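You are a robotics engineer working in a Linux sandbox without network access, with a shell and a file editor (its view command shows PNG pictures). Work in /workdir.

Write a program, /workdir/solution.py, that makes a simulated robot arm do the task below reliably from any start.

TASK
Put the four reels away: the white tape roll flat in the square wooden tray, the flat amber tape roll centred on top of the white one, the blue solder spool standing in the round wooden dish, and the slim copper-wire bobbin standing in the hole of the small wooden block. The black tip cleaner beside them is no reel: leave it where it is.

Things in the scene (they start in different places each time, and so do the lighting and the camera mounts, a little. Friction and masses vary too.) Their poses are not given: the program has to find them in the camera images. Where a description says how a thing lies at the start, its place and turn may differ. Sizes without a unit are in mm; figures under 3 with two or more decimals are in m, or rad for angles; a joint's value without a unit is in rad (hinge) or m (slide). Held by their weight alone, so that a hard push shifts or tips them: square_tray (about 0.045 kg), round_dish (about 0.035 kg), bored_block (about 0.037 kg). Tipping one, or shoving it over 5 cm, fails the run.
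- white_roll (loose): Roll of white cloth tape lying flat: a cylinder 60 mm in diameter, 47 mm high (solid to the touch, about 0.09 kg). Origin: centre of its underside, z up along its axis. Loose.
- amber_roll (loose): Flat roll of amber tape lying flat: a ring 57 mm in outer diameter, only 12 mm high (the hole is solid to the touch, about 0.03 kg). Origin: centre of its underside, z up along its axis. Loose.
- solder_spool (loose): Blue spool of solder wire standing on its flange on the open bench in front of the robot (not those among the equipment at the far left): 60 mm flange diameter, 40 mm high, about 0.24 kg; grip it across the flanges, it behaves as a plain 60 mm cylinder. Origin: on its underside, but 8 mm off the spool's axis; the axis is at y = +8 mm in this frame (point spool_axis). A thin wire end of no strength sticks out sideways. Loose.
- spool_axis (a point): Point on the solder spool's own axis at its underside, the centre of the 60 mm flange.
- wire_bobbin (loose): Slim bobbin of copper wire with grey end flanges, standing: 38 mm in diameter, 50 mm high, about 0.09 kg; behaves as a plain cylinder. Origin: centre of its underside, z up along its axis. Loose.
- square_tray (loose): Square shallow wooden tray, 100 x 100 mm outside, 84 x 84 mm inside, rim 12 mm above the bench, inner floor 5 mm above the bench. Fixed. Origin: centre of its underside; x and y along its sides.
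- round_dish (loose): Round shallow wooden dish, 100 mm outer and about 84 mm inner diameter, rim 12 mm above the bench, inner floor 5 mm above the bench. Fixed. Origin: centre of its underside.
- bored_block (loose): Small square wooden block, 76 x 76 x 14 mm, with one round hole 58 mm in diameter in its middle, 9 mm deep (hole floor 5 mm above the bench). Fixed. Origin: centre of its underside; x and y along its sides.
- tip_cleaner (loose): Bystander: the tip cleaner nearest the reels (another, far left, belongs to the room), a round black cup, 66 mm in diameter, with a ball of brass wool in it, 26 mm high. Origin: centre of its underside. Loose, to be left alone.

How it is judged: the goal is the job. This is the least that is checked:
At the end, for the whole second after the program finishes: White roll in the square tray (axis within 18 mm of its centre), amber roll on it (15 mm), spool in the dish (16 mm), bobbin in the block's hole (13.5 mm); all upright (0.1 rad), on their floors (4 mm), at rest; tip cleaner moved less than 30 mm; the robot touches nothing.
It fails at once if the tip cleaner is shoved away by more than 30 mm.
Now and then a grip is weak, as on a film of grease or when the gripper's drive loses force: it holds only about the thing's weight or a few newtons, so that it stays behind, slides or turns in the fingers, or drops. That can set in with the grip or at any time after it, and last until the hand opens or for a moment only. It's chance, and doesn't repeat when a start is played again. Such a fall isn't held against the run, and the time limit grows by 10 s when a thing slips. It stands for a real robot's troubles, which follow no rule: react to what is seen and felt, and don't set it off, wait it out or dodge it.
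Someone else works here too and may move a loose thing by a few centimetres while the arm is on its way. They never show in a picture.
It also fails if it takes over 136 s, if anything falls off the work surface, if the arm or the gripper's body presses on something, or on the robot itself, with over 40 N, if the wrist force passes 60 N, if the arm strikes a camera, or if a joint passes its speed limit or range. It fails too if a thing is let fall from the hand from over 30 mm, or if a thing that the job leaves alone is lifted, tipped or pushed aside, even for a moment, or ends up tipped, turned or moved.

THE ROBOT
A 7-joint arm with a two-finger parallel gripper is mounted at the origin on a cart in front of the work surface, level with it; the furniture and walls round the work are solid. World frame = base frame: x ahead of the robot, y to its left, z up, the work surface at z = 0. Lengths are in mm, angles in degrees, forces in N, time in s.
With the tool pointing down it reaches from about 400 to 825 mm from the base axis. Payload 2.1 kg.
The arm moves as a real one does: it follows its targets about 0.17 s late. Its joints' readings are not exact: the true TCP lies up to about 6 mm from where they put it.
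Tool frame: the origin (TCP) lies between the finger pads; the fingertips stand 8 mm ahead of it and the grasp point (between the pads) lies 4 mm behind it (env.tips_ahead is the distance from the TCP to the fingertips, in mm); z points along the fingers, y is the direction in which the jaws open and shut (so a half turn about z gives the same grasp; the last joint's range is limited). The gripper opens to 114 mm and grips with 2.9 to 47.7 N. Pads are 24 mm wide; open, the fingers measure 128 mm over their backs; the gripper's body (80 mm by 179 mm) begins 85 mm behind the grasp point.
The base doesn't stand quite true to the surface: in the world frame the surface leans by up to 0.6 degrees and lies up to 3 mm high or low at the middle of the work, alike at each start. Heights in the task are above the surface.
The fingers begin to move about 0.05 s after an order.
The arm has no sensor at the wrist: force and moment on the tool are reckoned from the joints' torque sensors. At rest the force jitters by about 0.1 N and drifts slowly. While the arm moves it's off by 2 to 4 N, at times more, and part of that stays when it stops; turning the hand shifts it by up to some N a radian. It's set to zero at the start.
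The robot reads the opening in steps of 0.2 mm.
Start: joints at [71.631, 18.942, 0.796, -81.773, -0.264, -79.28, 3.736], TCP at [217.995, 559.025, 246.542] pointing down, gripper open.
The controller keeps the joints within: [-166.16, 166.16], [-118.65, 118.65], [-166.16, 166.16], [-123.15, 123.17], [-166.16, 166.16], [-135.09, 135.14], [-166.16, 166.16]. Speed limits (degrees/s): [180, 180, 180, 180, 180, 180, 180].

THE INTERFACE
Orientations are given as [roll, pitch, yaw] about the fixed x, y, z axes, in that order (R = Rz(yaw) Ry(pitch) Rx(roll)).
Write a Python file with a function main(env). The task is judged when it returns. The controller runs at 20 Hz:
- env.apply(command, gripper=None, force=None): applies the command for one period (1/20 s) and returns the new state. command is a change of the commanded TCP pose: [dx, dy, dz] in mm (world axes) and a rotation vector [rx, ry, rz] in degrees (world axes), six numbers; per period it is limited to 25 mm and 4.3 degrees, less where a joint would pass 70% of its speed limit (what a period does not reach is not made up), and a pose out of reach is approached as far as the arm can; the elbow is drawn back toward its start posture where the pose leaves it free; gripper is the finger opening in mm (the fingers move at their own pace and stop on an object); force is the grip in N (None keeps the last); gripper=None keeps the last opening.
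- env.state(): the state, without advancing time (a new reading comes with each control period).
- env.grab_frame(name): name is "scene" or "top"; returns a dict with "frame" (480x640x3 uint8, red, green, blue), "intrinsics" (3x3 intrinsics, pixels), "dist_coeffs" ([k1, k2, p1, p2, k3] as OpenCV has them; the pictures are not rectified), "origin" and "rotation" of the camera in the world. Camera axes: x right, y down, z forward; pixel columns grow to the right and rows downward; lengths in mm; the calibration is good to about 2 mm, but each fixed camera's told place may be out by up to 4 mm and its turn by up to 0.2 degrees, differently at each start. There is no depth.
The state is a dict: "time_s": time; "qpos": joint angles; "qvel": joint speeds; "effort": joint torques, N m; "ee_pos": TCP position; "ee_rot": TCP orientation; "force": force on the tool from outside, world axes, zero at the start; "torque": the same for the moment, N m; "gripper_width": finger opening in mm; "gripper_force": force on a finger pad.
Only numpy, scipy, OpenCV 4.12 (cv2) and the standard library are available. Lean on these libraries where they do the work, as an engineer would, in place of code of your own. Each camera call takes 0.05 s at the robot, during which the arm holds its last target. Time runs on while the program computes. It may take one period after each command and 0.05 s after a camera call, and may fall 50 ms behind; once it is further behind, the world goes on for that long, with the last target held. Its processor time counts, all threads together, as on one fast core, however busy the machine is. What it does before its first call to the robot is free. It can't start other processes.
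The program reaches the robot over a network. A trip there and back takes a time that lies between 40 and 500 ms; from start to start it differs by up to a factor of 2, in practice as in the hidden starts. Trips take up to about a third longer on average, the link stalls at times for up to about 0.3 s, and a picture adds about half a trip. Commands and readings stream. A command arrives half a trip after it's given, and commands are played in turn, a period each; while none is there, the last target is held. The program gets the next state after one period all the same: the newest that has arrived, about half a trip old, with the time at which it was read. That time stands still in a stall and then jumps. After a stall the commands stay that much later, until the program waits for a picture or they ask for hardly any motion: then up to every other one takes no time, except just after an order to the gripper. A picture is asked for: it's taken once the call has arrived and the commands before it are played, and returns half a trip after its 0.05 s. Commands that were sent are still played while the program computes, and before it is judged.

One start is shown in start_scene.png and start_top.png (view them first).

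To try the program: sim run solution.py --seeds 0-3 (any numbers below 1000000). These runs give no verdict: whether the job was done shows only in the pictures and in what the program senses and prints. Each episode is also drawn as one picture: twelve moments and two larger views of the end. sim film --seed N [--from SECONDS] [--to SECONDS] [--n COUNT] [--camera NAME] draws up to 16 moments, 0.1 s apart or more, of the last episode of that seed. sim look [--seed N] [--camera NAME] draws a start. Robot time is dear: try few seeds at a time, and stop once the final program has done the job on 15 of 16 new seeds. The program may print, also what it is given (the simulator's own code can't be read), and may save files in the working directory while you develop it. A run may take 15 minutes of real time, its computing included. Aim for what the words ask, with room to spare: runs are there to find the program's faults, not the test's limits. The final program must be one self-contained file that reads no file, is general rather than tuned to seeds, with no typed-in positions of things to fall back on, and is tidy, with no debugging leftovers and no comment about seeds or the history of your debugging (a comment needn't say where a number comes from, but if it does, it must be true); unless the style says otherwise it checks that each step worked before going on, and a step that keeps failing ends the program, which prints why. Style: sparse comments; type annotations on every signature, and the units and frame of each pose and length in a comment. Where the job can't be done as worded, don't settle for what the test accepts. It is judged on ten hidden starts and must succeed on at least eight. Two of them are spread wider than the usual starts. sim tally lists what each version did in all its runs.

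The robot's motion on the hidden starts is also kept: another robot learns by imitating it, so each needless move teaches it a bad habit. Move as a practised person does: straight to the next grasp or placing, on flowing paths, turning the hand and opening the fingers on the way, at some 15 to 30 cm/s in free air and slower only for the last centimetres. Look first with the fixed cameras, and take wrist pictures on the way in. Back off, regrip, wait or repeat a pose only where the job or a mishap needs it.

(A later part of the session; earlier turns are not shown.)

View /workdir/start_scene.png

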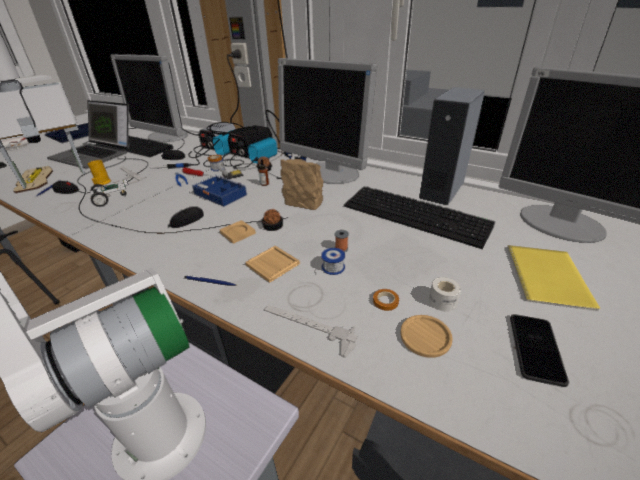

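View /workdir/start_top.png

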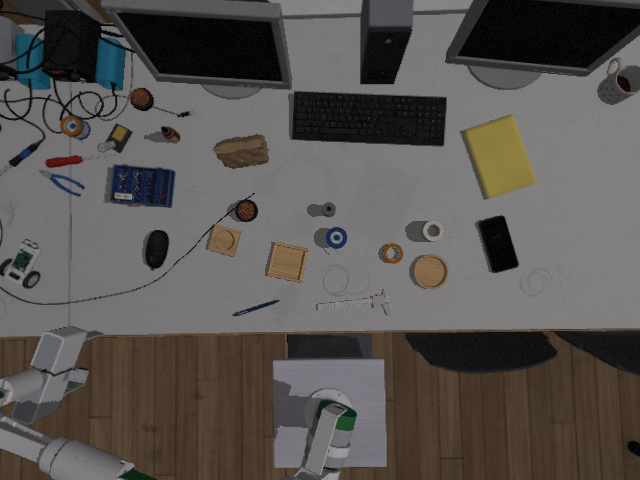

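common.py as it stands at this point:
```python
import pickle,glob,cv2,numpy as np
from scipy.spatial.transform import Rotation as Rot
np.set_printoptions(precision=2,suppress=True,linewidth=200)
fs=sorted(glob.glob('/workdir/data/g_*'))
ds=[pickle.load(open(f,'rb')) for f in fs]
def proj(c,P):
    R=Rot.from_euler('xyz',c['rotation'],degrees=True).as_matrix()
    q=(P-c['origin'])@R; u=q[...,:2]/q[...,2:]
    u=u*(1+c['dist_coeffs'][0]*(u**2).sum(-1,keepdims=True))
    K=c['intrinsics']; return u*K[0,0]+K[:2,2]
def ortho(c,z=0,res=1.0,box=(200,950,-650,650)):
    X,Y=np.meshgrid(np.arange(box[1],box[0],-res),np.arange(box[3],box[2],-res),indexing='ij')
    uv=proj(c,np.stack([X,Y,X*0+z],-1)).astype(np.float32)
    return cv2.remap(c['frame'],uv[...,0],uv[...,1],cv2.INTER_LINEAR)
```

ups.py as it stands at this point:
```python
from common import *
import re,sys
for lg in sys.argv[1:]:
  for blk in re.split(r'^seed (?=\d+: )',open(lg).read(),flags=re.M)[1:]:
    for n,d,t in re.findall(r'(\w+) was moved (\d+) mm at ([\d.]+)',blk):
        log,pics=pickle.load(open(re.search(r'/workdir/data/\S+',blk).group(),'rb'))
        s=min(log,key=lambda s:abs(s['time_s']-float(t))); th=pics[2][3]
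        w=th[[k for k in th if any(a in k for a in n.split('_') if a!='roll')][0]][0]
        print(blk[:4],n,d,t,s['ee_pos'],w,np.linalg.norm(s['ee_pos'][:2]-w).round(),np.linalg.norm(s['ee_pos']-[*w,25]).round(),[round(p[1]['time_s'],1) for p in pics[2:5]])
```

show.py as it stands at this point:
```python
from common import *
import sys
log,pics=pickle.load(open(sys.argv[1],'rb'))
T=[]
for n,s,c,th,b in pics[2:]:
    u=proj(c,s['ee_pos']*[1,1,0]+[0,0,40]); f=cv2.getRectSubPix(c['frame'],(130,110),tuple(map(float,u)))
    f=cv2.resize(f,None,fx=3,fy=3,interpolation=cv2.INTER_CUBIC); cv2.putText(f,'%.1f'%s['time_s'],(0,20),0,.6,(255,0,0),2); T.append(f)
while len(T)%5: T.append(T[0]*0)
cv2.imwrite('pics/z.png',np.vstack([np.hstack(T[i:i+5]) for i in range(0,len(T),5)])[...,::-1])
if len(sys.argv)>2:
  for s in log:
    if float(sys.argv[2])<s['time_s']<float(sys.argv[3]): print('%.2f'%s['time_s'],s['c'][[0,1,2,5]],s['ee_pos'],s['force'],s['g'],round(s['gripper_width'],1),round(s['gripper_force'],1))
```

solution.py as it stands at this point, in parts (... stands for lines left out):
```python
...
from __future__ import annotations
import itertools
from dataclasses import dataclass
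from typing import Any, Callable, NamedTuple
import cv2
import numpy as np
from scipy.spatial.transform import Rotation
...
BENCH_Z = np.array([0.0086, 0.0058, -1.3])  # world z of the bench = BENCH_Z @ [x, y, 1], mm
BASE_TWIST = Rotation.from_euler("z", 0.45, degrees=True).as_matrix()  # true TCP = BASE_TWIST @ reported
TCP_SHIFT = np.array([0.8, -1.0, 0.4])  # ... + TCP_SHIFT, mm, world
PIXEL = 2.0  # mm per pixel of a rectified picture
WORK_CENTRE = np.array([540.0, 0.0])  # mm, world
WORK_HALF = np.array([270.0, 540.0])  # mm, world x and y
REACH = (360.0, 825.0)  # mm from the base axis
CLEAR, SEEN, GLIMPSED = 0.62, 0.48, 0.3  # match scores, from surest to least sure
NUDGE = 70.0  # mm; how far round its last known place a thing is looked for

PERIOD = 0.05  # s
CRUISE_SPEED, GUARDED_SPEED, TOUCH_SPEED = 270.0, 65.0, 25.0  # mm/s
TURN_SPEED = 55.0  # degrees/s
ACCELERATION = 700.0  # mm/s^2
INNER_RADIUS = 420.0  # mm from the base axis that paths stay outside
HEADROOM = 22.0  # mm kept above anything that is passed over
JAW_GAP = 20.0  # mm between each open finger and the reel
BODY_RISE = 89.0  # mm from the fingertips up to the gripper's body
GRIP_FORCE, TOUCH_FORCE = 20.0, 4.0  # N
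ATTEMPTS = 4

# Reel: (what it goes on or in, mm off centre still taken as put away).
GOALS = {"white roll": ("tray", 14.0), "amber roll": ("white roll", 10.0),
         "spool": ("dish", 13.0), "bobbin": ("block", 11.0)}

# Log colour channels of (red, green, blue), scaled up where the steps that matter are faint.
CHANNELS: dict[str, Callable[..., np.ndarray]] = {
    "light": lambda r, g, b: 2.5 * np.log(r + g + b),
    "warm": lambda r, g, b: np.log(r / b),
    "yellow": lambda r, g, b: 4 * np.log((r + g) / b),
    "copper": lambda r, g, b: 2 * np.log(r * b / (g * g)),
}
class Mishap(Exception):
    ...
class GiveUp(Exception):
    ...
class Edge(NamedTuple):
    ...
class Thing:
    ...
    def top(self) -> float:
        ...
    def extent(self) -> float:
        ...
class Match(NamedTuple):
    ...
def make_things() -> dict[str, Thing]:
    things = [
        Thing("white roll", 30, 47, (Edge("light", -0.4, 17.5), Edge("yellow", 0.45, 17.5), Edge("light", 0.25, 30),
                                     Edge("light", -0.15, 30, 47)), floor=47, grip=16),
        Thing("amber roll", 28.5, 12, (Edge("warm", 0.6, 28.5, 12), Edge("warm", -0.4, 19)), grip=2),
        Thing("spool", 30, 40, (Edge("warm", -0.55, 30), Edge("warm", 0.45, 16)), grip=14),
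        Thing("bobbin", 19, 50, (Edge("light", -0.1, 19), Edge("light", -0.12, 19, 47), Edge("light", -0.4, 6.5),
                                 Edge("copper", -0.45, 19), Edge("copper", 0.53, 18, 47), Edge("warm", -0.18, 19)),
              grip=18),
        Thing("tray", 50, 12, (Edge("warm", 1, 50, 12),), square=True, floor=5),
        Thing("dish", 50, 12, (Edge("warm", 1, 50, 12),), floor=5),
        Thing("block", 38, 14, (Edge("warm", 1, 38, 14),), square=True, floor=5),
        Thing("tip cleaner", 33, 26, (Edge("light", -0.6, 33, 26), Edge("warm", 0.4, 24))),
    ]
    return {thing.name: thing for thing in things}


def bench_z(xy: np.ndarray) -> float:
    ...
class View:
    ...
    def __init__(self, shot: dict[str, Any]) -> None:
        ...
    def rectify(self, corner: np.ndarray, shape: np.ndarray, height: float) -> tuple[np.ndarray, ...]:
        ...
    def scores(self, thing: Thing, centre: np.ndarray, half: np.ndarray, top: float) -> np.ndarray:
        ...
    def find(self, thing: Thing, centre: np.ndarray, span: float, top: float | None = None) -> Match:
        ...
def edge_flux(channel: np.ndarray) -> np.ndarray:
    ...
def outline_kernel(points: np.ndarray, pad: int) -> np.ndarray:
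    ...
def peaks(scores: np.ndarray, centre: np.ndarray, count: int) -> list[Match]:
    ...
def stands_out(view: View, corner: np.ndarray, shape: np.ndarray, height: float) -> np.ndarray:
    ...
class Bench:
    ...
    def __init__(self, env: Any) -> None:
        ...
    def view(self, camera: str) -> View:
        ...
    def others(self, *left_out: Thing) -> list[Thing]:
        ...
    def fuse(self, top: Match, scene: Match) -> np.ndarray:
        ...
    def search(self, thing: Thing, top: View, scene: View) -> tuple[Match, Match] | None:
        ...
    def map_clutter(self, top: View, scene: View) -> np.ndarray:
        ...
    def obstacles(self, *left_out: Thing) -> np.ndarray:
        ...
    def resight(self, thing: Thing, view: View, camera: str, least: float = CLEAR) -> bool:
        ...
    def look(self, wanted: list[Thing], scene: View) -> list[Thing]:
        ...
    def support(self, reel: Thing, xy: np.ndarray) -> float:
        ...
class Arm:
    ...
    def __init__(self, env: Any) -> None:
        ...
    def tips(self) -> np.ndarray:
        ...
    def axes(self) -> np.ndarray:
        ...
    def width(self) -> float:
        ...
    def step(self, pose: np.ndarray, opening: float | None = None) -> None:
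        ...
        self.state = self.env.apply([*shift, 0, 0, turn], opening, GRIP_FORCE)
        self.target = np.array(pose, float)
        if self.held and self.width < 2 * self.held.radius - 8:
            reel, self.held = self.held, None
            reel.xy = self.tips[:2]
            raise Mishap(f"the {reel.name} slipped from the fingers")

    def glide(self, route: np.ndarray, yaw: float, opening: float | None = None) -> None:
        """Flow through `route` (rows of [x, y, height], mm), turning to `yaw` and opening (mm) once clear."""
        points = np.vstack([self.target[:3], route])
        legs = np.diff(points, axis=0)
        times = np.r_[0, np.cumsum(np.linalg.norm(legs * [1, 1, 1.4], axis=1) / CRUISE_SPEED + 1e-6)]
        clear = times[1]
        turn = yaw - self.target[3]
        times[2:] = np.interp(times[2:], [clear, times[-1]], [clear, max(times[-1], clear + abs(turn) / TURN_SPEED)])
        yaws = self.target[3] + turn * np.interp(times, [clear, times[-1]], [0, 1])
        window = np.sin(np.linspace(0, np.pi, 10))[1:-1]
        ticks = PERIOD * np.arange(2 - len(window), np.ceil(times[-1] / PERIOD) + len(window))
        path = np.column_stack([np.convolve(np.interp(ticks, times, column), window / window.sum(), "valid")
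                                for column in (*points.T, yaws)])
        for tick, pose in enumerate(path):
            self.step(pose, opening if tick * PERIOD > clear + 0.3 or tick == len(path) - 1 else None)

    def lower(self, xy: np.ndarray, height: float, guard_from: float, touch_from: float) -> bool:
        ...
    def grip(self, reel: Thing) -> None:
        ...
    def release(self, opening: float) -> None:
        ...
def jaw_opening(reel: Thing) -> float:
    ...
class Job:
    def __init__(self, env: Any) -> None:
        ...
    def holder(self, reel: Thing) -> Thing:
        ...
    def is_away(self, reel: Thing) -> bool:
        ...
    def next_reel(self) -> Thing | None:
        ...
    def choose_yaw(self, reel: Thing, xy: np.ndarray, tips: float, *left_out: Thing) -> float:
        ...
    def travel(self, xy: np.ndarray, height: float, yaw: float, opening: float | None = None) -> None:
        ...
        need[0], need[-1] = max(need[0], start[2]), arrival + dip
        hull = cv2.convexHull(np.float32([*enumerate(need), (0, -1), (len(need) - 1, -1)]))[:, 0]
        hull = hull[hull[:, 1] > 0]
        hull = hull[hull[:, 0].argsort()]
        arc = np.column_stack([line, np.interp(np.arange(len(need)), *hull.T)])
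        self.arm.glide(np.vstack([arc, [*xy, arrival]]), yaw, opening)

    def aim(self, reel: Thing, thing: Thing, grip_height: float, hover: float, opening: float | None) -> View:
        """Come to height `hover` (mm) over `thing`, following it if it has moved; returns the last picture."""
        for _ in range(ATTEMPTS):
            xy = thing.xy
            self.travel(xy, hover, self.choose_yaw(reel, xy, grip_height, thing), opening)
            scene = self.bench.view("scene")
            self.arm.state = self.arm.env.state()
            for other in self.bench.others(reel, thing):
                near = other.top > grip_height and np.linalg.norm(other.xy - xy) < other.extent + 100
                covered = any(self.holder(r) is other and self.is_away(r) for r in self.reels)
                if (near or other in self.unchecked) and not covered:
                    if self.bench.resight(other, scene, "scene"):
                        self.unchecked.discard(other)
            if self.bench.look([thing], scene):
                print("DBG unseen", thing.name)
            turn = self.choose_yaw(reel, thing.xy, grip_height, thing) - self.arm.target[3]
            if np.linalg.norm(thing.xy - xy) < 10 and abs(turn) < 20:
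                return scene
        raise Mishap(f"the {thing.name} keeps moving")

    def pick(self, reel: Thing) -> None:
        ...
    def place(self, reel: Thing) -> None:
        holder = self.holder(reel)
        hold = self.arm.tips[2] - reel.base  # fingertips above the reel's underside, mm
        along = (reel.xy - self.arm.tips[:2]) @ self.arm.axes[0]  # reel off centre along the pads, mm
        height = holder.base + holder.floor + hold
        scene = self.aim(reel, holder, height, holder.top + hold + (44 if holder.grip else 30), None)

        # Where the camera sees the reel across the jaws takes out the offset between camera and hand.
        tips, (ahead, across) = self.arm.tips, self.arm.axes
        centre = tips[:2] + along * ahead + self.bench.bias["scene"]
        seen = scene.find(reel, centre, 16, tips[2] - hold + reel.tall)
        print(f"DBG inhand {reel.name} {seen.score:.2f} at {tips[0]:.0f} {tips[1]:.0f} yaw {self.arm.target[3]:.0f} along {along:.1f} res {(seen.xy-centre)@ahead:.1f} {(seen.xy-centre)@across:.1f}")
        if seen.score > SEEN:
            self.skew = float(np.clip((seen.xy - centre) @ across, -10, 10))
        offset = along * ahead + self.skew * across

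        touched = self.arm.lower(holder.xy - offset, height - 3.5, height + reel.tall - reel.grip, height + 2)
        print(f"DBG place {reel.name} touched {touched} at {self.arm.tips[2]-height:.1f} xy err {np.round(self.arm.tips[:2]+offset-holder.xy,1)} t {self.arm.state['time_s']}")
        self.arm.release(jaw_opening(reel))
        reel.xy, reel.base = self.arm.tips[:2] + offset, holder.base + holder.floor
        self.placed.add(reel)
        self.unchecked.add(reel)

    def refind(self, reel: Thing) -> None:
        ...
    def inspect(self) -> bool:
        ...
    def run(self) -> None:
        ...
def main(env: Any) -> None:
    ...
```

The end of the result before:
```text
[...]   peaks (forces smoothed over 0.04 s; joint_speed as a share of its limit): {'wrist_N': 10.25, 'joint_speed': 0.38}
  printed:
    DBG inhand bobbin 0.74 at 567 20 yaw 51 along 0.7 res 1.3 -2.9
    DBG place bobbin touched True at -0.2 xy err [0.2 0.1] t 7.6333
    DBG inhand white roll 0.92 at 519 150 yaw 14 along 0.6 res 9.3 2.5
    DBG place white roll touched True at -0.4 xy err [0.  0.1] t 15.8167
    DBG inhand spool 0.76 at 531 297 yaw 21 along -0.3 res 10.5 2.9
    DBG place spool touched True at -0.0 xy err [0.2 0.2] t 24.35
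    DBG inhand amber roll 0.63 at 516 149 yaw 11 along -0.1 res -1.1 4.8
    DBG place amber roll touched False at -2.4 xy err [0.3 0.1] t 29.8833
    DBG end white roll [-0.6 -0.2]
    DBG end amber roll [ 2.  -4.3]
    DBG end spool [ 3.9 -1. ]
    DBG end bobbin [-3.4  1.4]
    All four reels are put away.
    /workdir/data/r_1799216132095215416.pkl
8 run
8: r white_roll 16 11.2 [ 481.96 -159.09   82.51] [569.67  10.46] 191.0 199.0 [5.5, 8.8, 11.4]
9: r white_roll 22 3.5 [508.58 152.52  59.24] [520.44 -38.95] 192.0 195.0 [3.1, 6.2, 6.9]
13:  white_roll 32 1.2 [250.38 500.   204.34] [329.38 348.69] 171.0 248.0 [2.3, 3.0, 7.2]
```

```bash
cd /workdir; python3 show.py data/r_1799216078703096731.pkl 18.5 19.5;echo; python3 show.py data/r_1799216041381362303.pkl 6.7 7.8; echo;  python3 show.py data/r_1799216041381362303.pkl 13.5 14.5; cat > t4.py <<'E'
from common import *
import solution as S,re
T=S.make_things();out=[]
for f in re.findall(r'/workdir/data/\S+',open('run2.log').read()):
    log,pics=pickle.load(open(f,'rb'))
    for n,s,c,th,b in pics:
        if n=='scene' and s['gripper_force']>10:
            k=min(['white roll','amber roll','spool','bobbin'],key=lambda k:abs({'white roll':58.3,'amber roll':55.8,'spool':59.1,'bobbin':37.5}[k]-s['gripper_width']));t=T[k]
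            p=[l for l in log if l['time_s']<s['time_s']][-1];v=(s['ee_pos']-p['ee_pos'])/(s['time_s']-p['time_s']);r=[]
            for dl in(0,.025,.05,.075,.1):
                q=S.BASE_TWIST@(s['ee_pos']-dl*v)+S.TCP_SHIFT;h=q[2]-8-S.bench_z(q[:2])
                m=S.View(c).find(t,q[:2]+b['scene'],16,h-t.grip+t.tall);a=np.radians(s['ee_rot'][2]);d=m.xy-q[:2]-b['scene']
                r.append([d@[np.cos(a),np.sin(a)],d@[-np.sin(a),np.cos(a)]])
            out.append(r);print(k,round(s['time_s']-p['time_s'],2),v)
o=np.array(out);print(o.mean(0).T,o.std(0).T,sep='\n')
E
python3 t4.py | tail -14
```

```text
18.52 [ 0.04 -0.15 -3.25  0.  ] [ 643.14 -246.08   66.56] [-2.41 -2.9  -0.96] None 58.3 20.0
18.58 [ 0.03 -0.1  -3.25  0.  ] [ 644.64 -246.16   64.  ] [-2.05 -1.95 -0.6 ] None 58.3 20.0
18.63 [ 0.02 -0.07 -3.25  0.  ] [ 644.99 -247.2    61.23] [-2.58 -2.13 -2.04] None 58.3 20.0
18.68 [ 0.02 -0.05 -3.25  0.  ] [ 644.52 -247.85   58.43] [-2.26 -2.64 -1.46] None 58.3 20.0
18.73 [ 0.01 -0.03 -3.25  0.  ] [ 643.87 -248.45   54.22] [-1.97 -2.32 -0.63] None 58.3 20.0
18.78 [ 0.01 -0.02 -3.25  0.  ] [ 643.39 -248.79   50.62] [-1.8  -1.72 -0.53] None 58.3 20.0
18.82 [ 0.01 -0.02 -2.26  0.  ] [ 643.07 -249.02   47.68] [-2.05 -2.86 -0.82] None 58.3 20.0
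18.88 [ 0.   -0.01 -1.25  0.  ] [ 642.75 -249.22   43.66] [-2.32 -2.71 -0.39] None 58.3 20.0
18.93 [ 0.   -0.01 -1.25  0.  ] [ 642.51 -249.33   40.86] [-3.17 -2.74 -0.26] None 58.3 20.0
18.98 [ 0.   -0.01 -1.25  0.  ] [ 642.27 -249.38   37.88] [-2.04 -2.71 -0.54] None 58.3 20.0
19.03 [ 0.   -0.   -1.25  0.  ] [ 642.08 -249.43   35.12] [-2.24 -3.8  -0.73] None 58.3 20.0
19.08 [ 0.   -0.   -0.26  0.  ] [ 641.97 -249.53   33.42] [-2.17 -3.9   9.35] None 58.3 20.0
19.13 [0.   0.   5.55 0.  ] [ 641.92 -249.55   33.37] [-1.81 -3.28  5.8 ] None 58.3 20.0
19.18 [0. 0. 0. 0.] [ 641.94 -249.55   33.32] [-2.14 -3.11  8.59] 100.0 58.3 20.0
19.23 [0. 0. 0. 0.] [ 641.97 -249.56   33.31] [-2.53 -2.7   8.87] 100.0 58.3 20.0
19.27 [0. 0. 0. 0.] [ 642.49 -249.95   32.52] [-1.7  -3.67  0.07] 100.0 60.0 0.0
19.32 [0. 0. 0. 0.] [ 642.7  -249.84   31.69] [-1.76 -2.58 -0.6 ] 100.0 64.9 0.0
19.38 [0. 0. 0. 0.] [ 640.98 -249.28   31.48] [-1.73 -2.67 -1.57] 100.0 72.0 0.0
19.43 [ 0.   -0.    0.58  0.  ] [ 640.43 -249.02   31.27] [-1.7  -2.71 -1.31] None 77.3 0.0
19.48 [0.   0.   1.67 0.  ] [ 640.35 -249.03   31.24] [-1.71 -2.83 -0.53] None 84.0 0.0

6.72 [ 0.03 -0.03 -3.25  0.  ] [396.06 257.89  50.53] [ 0.21  0.02 -0.69] None 58.3 9.2
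6.78 [ 0.02 -0.02 -2.26  0.  ] [396.2  257.53  47.26] [-0.4  -0.18 -0.06] None 58.3 9.2
6.83 [ 0.01 -0.02 -1.25  0.  ] [396.35 257.18  43.99] [ 0.53  0.92 -0.7 ] None 58.3 9.2
6.88 [ 0.01 -0.01 -1.25  0.  ] [396.47 256.87  40.79] [0.04 0.55 0.06] None 58.3 9.2
6.92 [ 0.01 -0.01 -1.25  0.  ] [396.45 256.52  37.92] [0.67 0.32 0.76] None 58.3 9.2
6.97 [ 0.   -0.01 -1.25  0.  ] [396.39 256.26  35.76] [0.03 0.58 2.2 ] None 58.3 9.2
7.03 [ 0.   -0.   -0.26  0.  ] [396.3  256.05  33.93] [-0.76  0.85  2.56] None 58.3 9.2
7.08 [ 0. -0.  0.  0.] [396.21 255.86  32.31] [-0.32  0.66  2.49] None 58.3 9.2
7.12 [ 0. -0.  0.  0.] [396.16 255.73  30.88] [-0.85  0.12  2.31] None 58.3 9.2
7.17 [ 0. -0.  0.  0.] [396.1  255.6   29.77] [-1.2  -0.11  2.77] None 58.3 9.2
7.22 [ 0. -0.  0.  0.] [396.04 255.48  29.06] [-1.39  0.03  2.21] None 58.3 9.2
7.28 [0. 0. 0. 0.] [396.07 255.39  28.63] [-1.15  0.26  2.43] 100.0 58.3 9.2
7.33 [0. 0. 0. 0.] [396.3  255.33  28.37] [-0.96  0.1   2.42] 100.0 58.3 9.2
7.38 [0. 0. 0. 0.] [396.67 255.28  28.18] [-0.32 -0.51  1.4 ] 100.0 59.4 0.0
7.42 [0. 0. 0. 0.] [397.32 255.43  28.02] [-0.8  -0.87  1.82] 100.0 63.9 0.0
7.47 [0. 0. 0. 0.] [398.08 255.84  27.96] [-0.27 -1.06  1.5 ] 100.0 69.8 0.0
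7.53 [ 0.   -0.    0.58  0.  ] [398.71 256.17  27.96] [ 0.03 -0.99  0.97] None 76.3 0.0
7.58 [0.   0.   1.67 0.  ] [398.34 255.82  27.9 ] [-0.57 -1.36  0.83] None 83.0 0.0
7.62 [0.   0.   3.15 0.  ] [398.18 255.62  27.9 ] [-0.21 -1.56  0.92] None 89.6 0.0
7.67 [0.   0.   4.82 0.  ] [397.93 255.49  27.92] [-0.17 -0.81  0.95] None 95.9 0.0
7.72 [0.  0.  6.5 0. ] [397.12 255.05  27.91] [ 0.02 -0.87  0.4 ] None 98.5 0.0
7.78 [ 0.   -0.03  7.95 -0.  ] [395.94 254.39  28.31] [ 0.34 -1.35  0.08] None 99.6 0.0

13.54 [ 0.01 -0.01 -1.25  0.  ] [ 393.73 -263.83   43.24] [-1.24  0.81  0.37] None 37.7 16.6
13.59 [ 0.01 -0.01 -1.25  0.  ] [ 393.64 -263.92   40.07] [-2.29 -0.27 -0.17] None 37.7 16.6
13.64 [ 0.01 -0.01 -1.25  0.  ] [ 393.59 -264.02   37.34] [-1.3  -0.34 -0.43] None 37.7 16.6
13.69 [ 0.  -0.  -0.9  0. ] [ 393.57 -264.09   35.11] [-1.1  -0.12 -0.47] None 37.7 16.6
13.74 [ 0. -0.  0.  0.] [ 393.6  -264.19   33.29] [-0.84 -0.35 -0.91] None 37.7 16.6
13.79 [ 0. -0.  0.  0.] [ 393.63 -264.24   31.73] [-1.63  0.36 -0.43] None 37.7 16.6
13.84 [ 0. -0.  0.  0.] [ 393.6  -264.29   30.89] [-1.83  0.44  1.96] None 37.7 16.6
13.89 [ 0. -0.  0.  0.] [ 393.6  -264.3    30.15] [-1.45  0.42  1.82] None 37.7 16.6
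13.94 [ 0. -0.  0.  0.] [ 393.65 -264.27   29.61] [-1.42  0.52  2.11] None 37.7 16.6
13.99 [ 0. -0.  0.  0.] [ 393.68 -264.24   29.24] [-1.18  0.32  2.14] None 37.7 16.6
14.04 [0. 0. 0. 0.] [ 393.7  -264.22   28.91] [-1.2   0.65  2.2 ] 78.0 37.7 16.6
14.09 [0. 0. 0. 0.] [ 393.71 -264.23   28.64] [-0.98  0.45  2.7 ] 78.0 37.7 16.6
14.14 [0. 0. 0. 0.] [ 393.73 -264.21   28.32] [-1.07  0.2   1.53] 78.0 38.6 0.0
14.19 [0. 0. 0. 0.] [ 393.66 -264.11   27.93] [-0.86  0.6   1.42] 78.0 43.0 0.0
14.24 [0. 0. 0. 0.] [ 393.54 -264.06   27.69] [-0.98  0.82  1.77] 78.0 49.2 0.0
14.29 [0.   0.   0.58 0.  ] [ 393.44 -264.03   27.49] [-1.27  0.9   1.95] None 55.5 0.0
14.34 [0.   0.   1.67 0.  ] [ 393.37 -264.03   27.32] [-1.25  1.09  1.63] None 62.2 0.0
14.39 [0.   0.   3.15 0.  ] [ 393.29 -264.06   27.17] [-1.4   0.65  1.62] None 69.0 0.0
14.44 [0.   0.   4.82 0.  ] [ 393.29 -264.11   27.2 ] [-1.41  0.5   1.4 ] None 74.7 0.0
14.49 [0.  0.  6.5 0. ] [ 393.45 -264.29   27.84] [-1.4   0.03  1.17] None 76.9 0.0
spool 0.17 [-23.43  19.35 -61.54]
amber roll 0.17 [-28.49 -39.68 -20.67]
bobbin 0.31 [ 17.64  79.02 -58.74]
white roll 0.15 [ -8.24 -42.88 -34.99]
amber roll 0.14 [-31.96  -4.26 -31.24]
spool 0.14 [  4.81  27.47 -34.66]
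bobbin 0.14 [-17.1   45.7  -39.39]
bobbin 0.13 [ 11.8   42.54 -43.42]
spool 0.14 [ -7.6   30.31 -64.78]
spool 0.14 [  7.69  49.95 -62.84]
[[ 3.69  2.37  1.08 -0.26 -1.74]
 [ 0.97  1.12  1.46  1.71  1.79]]
[[4.46 4.35 4.23 3.75 3.6 ]
 [2.82 2.41 2.17 2.06 2.09]]
```

```bash
cd /workdir; python3 - <<'E'
s=open('solution.py').read()
def rep(a,b):
    global s
    assert s.count(a)==1,a
    s=s.replace(a,b)
rep('''    def glide(''','''    def catch_up(self) -> np.ndarray:
        """Read the state after a picture; returns `tips` (mm) as they were when it was taken."""
        before, then = self.tips, self.state["time_s"]
        self.state = self.env.state()
        return self.tips - (self.tips - before) * PICTURE_AGE / max(self.state["time_s"] - then, PICTURE_AGE)

    def glide(''')
rep("PERIOD = 0.05  # s\n","PERIOD = 0.05  # s\nPICTURE_AGE = 0.065  # s between a picture and the state that follows it\n")
rep("            self.arm.state = self.arm.env.state()\n","            tips = self.arm.catch_up()\n")
rep("                return scene\n","                return scene, tips\n")
rep('''    def aim(self, reel: Thing, thing: Thing, grip_height: float, hover: float, opening: float | None) -> View:
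        """Come to height `hover` (mm) over `thing`, following it if it has moved; returns the last picture."""''','''    def aim(self, reel: Thing, thing: Thing, grip_height: float, hover: float,
            opening: float | None) -> tuple[View, np.ndarray]:
        """Come to height `hover` (mm) over `thing`, following it if it has moved.

        Returns the last picture and the fingertips' [x, y (mm, world), height (mm)] in it.
        """''')
rep("        scene = self.aim(","        scene, tips = self.aim(")
rep("tips, (ahead, across) = self.arm.tips, self.arm.axes","ahead, across = self.arm.axes")
open('solution.py','w').write(s)
E
cat > fault.py <<'E'
import numpy as np
exec(open('/workdir/dev.py').read())
class Drop(Tap):
    def apply(s,c,g=None,f=None):
        d=s.__dict__; d.setdefault('done',set()); d.setdefault('n',0); d.setdefault('rng',np.random.default_rng()); d.setdefault('k',0)
        h=s.job.arm.held
        if s.k>0:
            s.k-=1; g=s.w if s.k>1 else 0.0
        elif h and h.name not in s.done:
            if s.n==0: s.when=s.rng.integers(8,32)
            s.n+=1
            if s.n==s.when: s.done.add(h.name); s.k=7; s.w=s.job.arm.width+1.5; print('INJECT',h.name,s.job.arm.tips.round(),s.job.arm.state['time_s'])
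        else: s.n=0
        return super().apply(c,g,f)
def main(env): run(env,Drop)
E
sim run fault.py --seeds 20-22 > f1.log; grep -v "DBG scene\|DBG top\|DBG grip\|inhand" f1.log
```

```text
seed 20: ran (12.41 s, 0.19 s of it while the program computed)
  peaks (forces smoothed over 0.04 s; joint_speed as a share of its limit): {'wrist_N': 1.45, 'joint_speed': 0.2}; upsets: ['white_roll was moved 26 mm at 9.8 s']
  printed:
    INJECT bobbin [370. 232.  75.] 4.7833
    At 5.3 s the bobbin slipped from the fingers.
    DBG refind bobbin Match(score=0.4106352925300598, xy=array([448.61712422,  51.03908148]))
    Stopped: the bobbin is nowhere to be seen standing upright.
    /workdir/data/r_1799216202445282517.pkl
seed 21: ran (12.17 s, 0.21 s of it while the program computed)
  peaks (forces smoothed over 0.04 s; joint_speed as a share of its limit): {'wrist_N': 2.12, 'joint_speed': 0.2}
  printed:
    INJECT bobbin [349. 351.  53.] 4.4667
    At 5.0 s the bobbin slipped from the fingers.
    DBG refind bobbin Match(score=0.39513444900512695, xy=array([453.14662429, 205.92425588]))
    Stopped: the bobbin is nowhere to be seen standing upright.
    /workdir/data/r_1799216201908021871.pkl
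seed 22: ran (27.02 s, 0.15 s of it while the program computed)
  peaks (forces smoothed over 0.04 s; joint_speed as a share of its limit): {'wrist_N': 10.58, 'joint_speed': 0.43}
  printed:
    INJECT white roll [550. 347.  22.] 4.6917
    At 5.7 s the white roll slipped from the fingers.
    DBG refind white roll Match(score=0.7270275354385376, xy=array([533.21823413, 300.87319216]))
    DBG place white roll touched True at -0.4 xy err [ 0.3 -0.2] t 13.4167
    INJECT bobbin [ 476. -252.   96.] 19.075
    At 19.6 s the bobbin slipped from the fingers.
    DBG refind bobbin Match(score=0.5266005396842957, xy=array([ 561.65469907, -129.63502335]))
    Stopped: the bobbin is nowhere to be seen standing upright.
    /workdir/data/r_1799216221543481183.pkl
seed 20 drawn, picture: /workdir/pics/film_40_20.png
seed 21 drawn, picture: /workdir/pics/film_40_21.png
seed 22 drawn, picture: /workdir/pics/film_40_22.png
3 run
```

```bash
cd /workdir; cat > ends.py <<'E'
from common import *
import sys,re
T=[]
for f in re.findall(r'/workdir/data/\S+',open(sys.argv[1]).read()):
    log,pics=pickle.load(open(f,'rb'))
    T.append(np.hstack([cv2.resize(pics[-2][2]['frame'][130:340,150:510],None,fx=2.5,fy=2.5,interpolation=cv2.INTER_CUBIC),cv2.resize(pics[-1][2]['frame'][180:390,140:520],None,fx=2.5,fy=2.5,interpolation=cv2.INTER_CUBIC)]))
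cv2.imwrite('pics/z.png',np.vstack(T)[...,::-1])
E
python3 ends.py f1.log; sim film --seed 21 --from 4.3 --to 5.9 --n 16 --camera scene
```

View /workdir/pics/z.png

```text
picture: /workdir/pics/part_0_21.png
```

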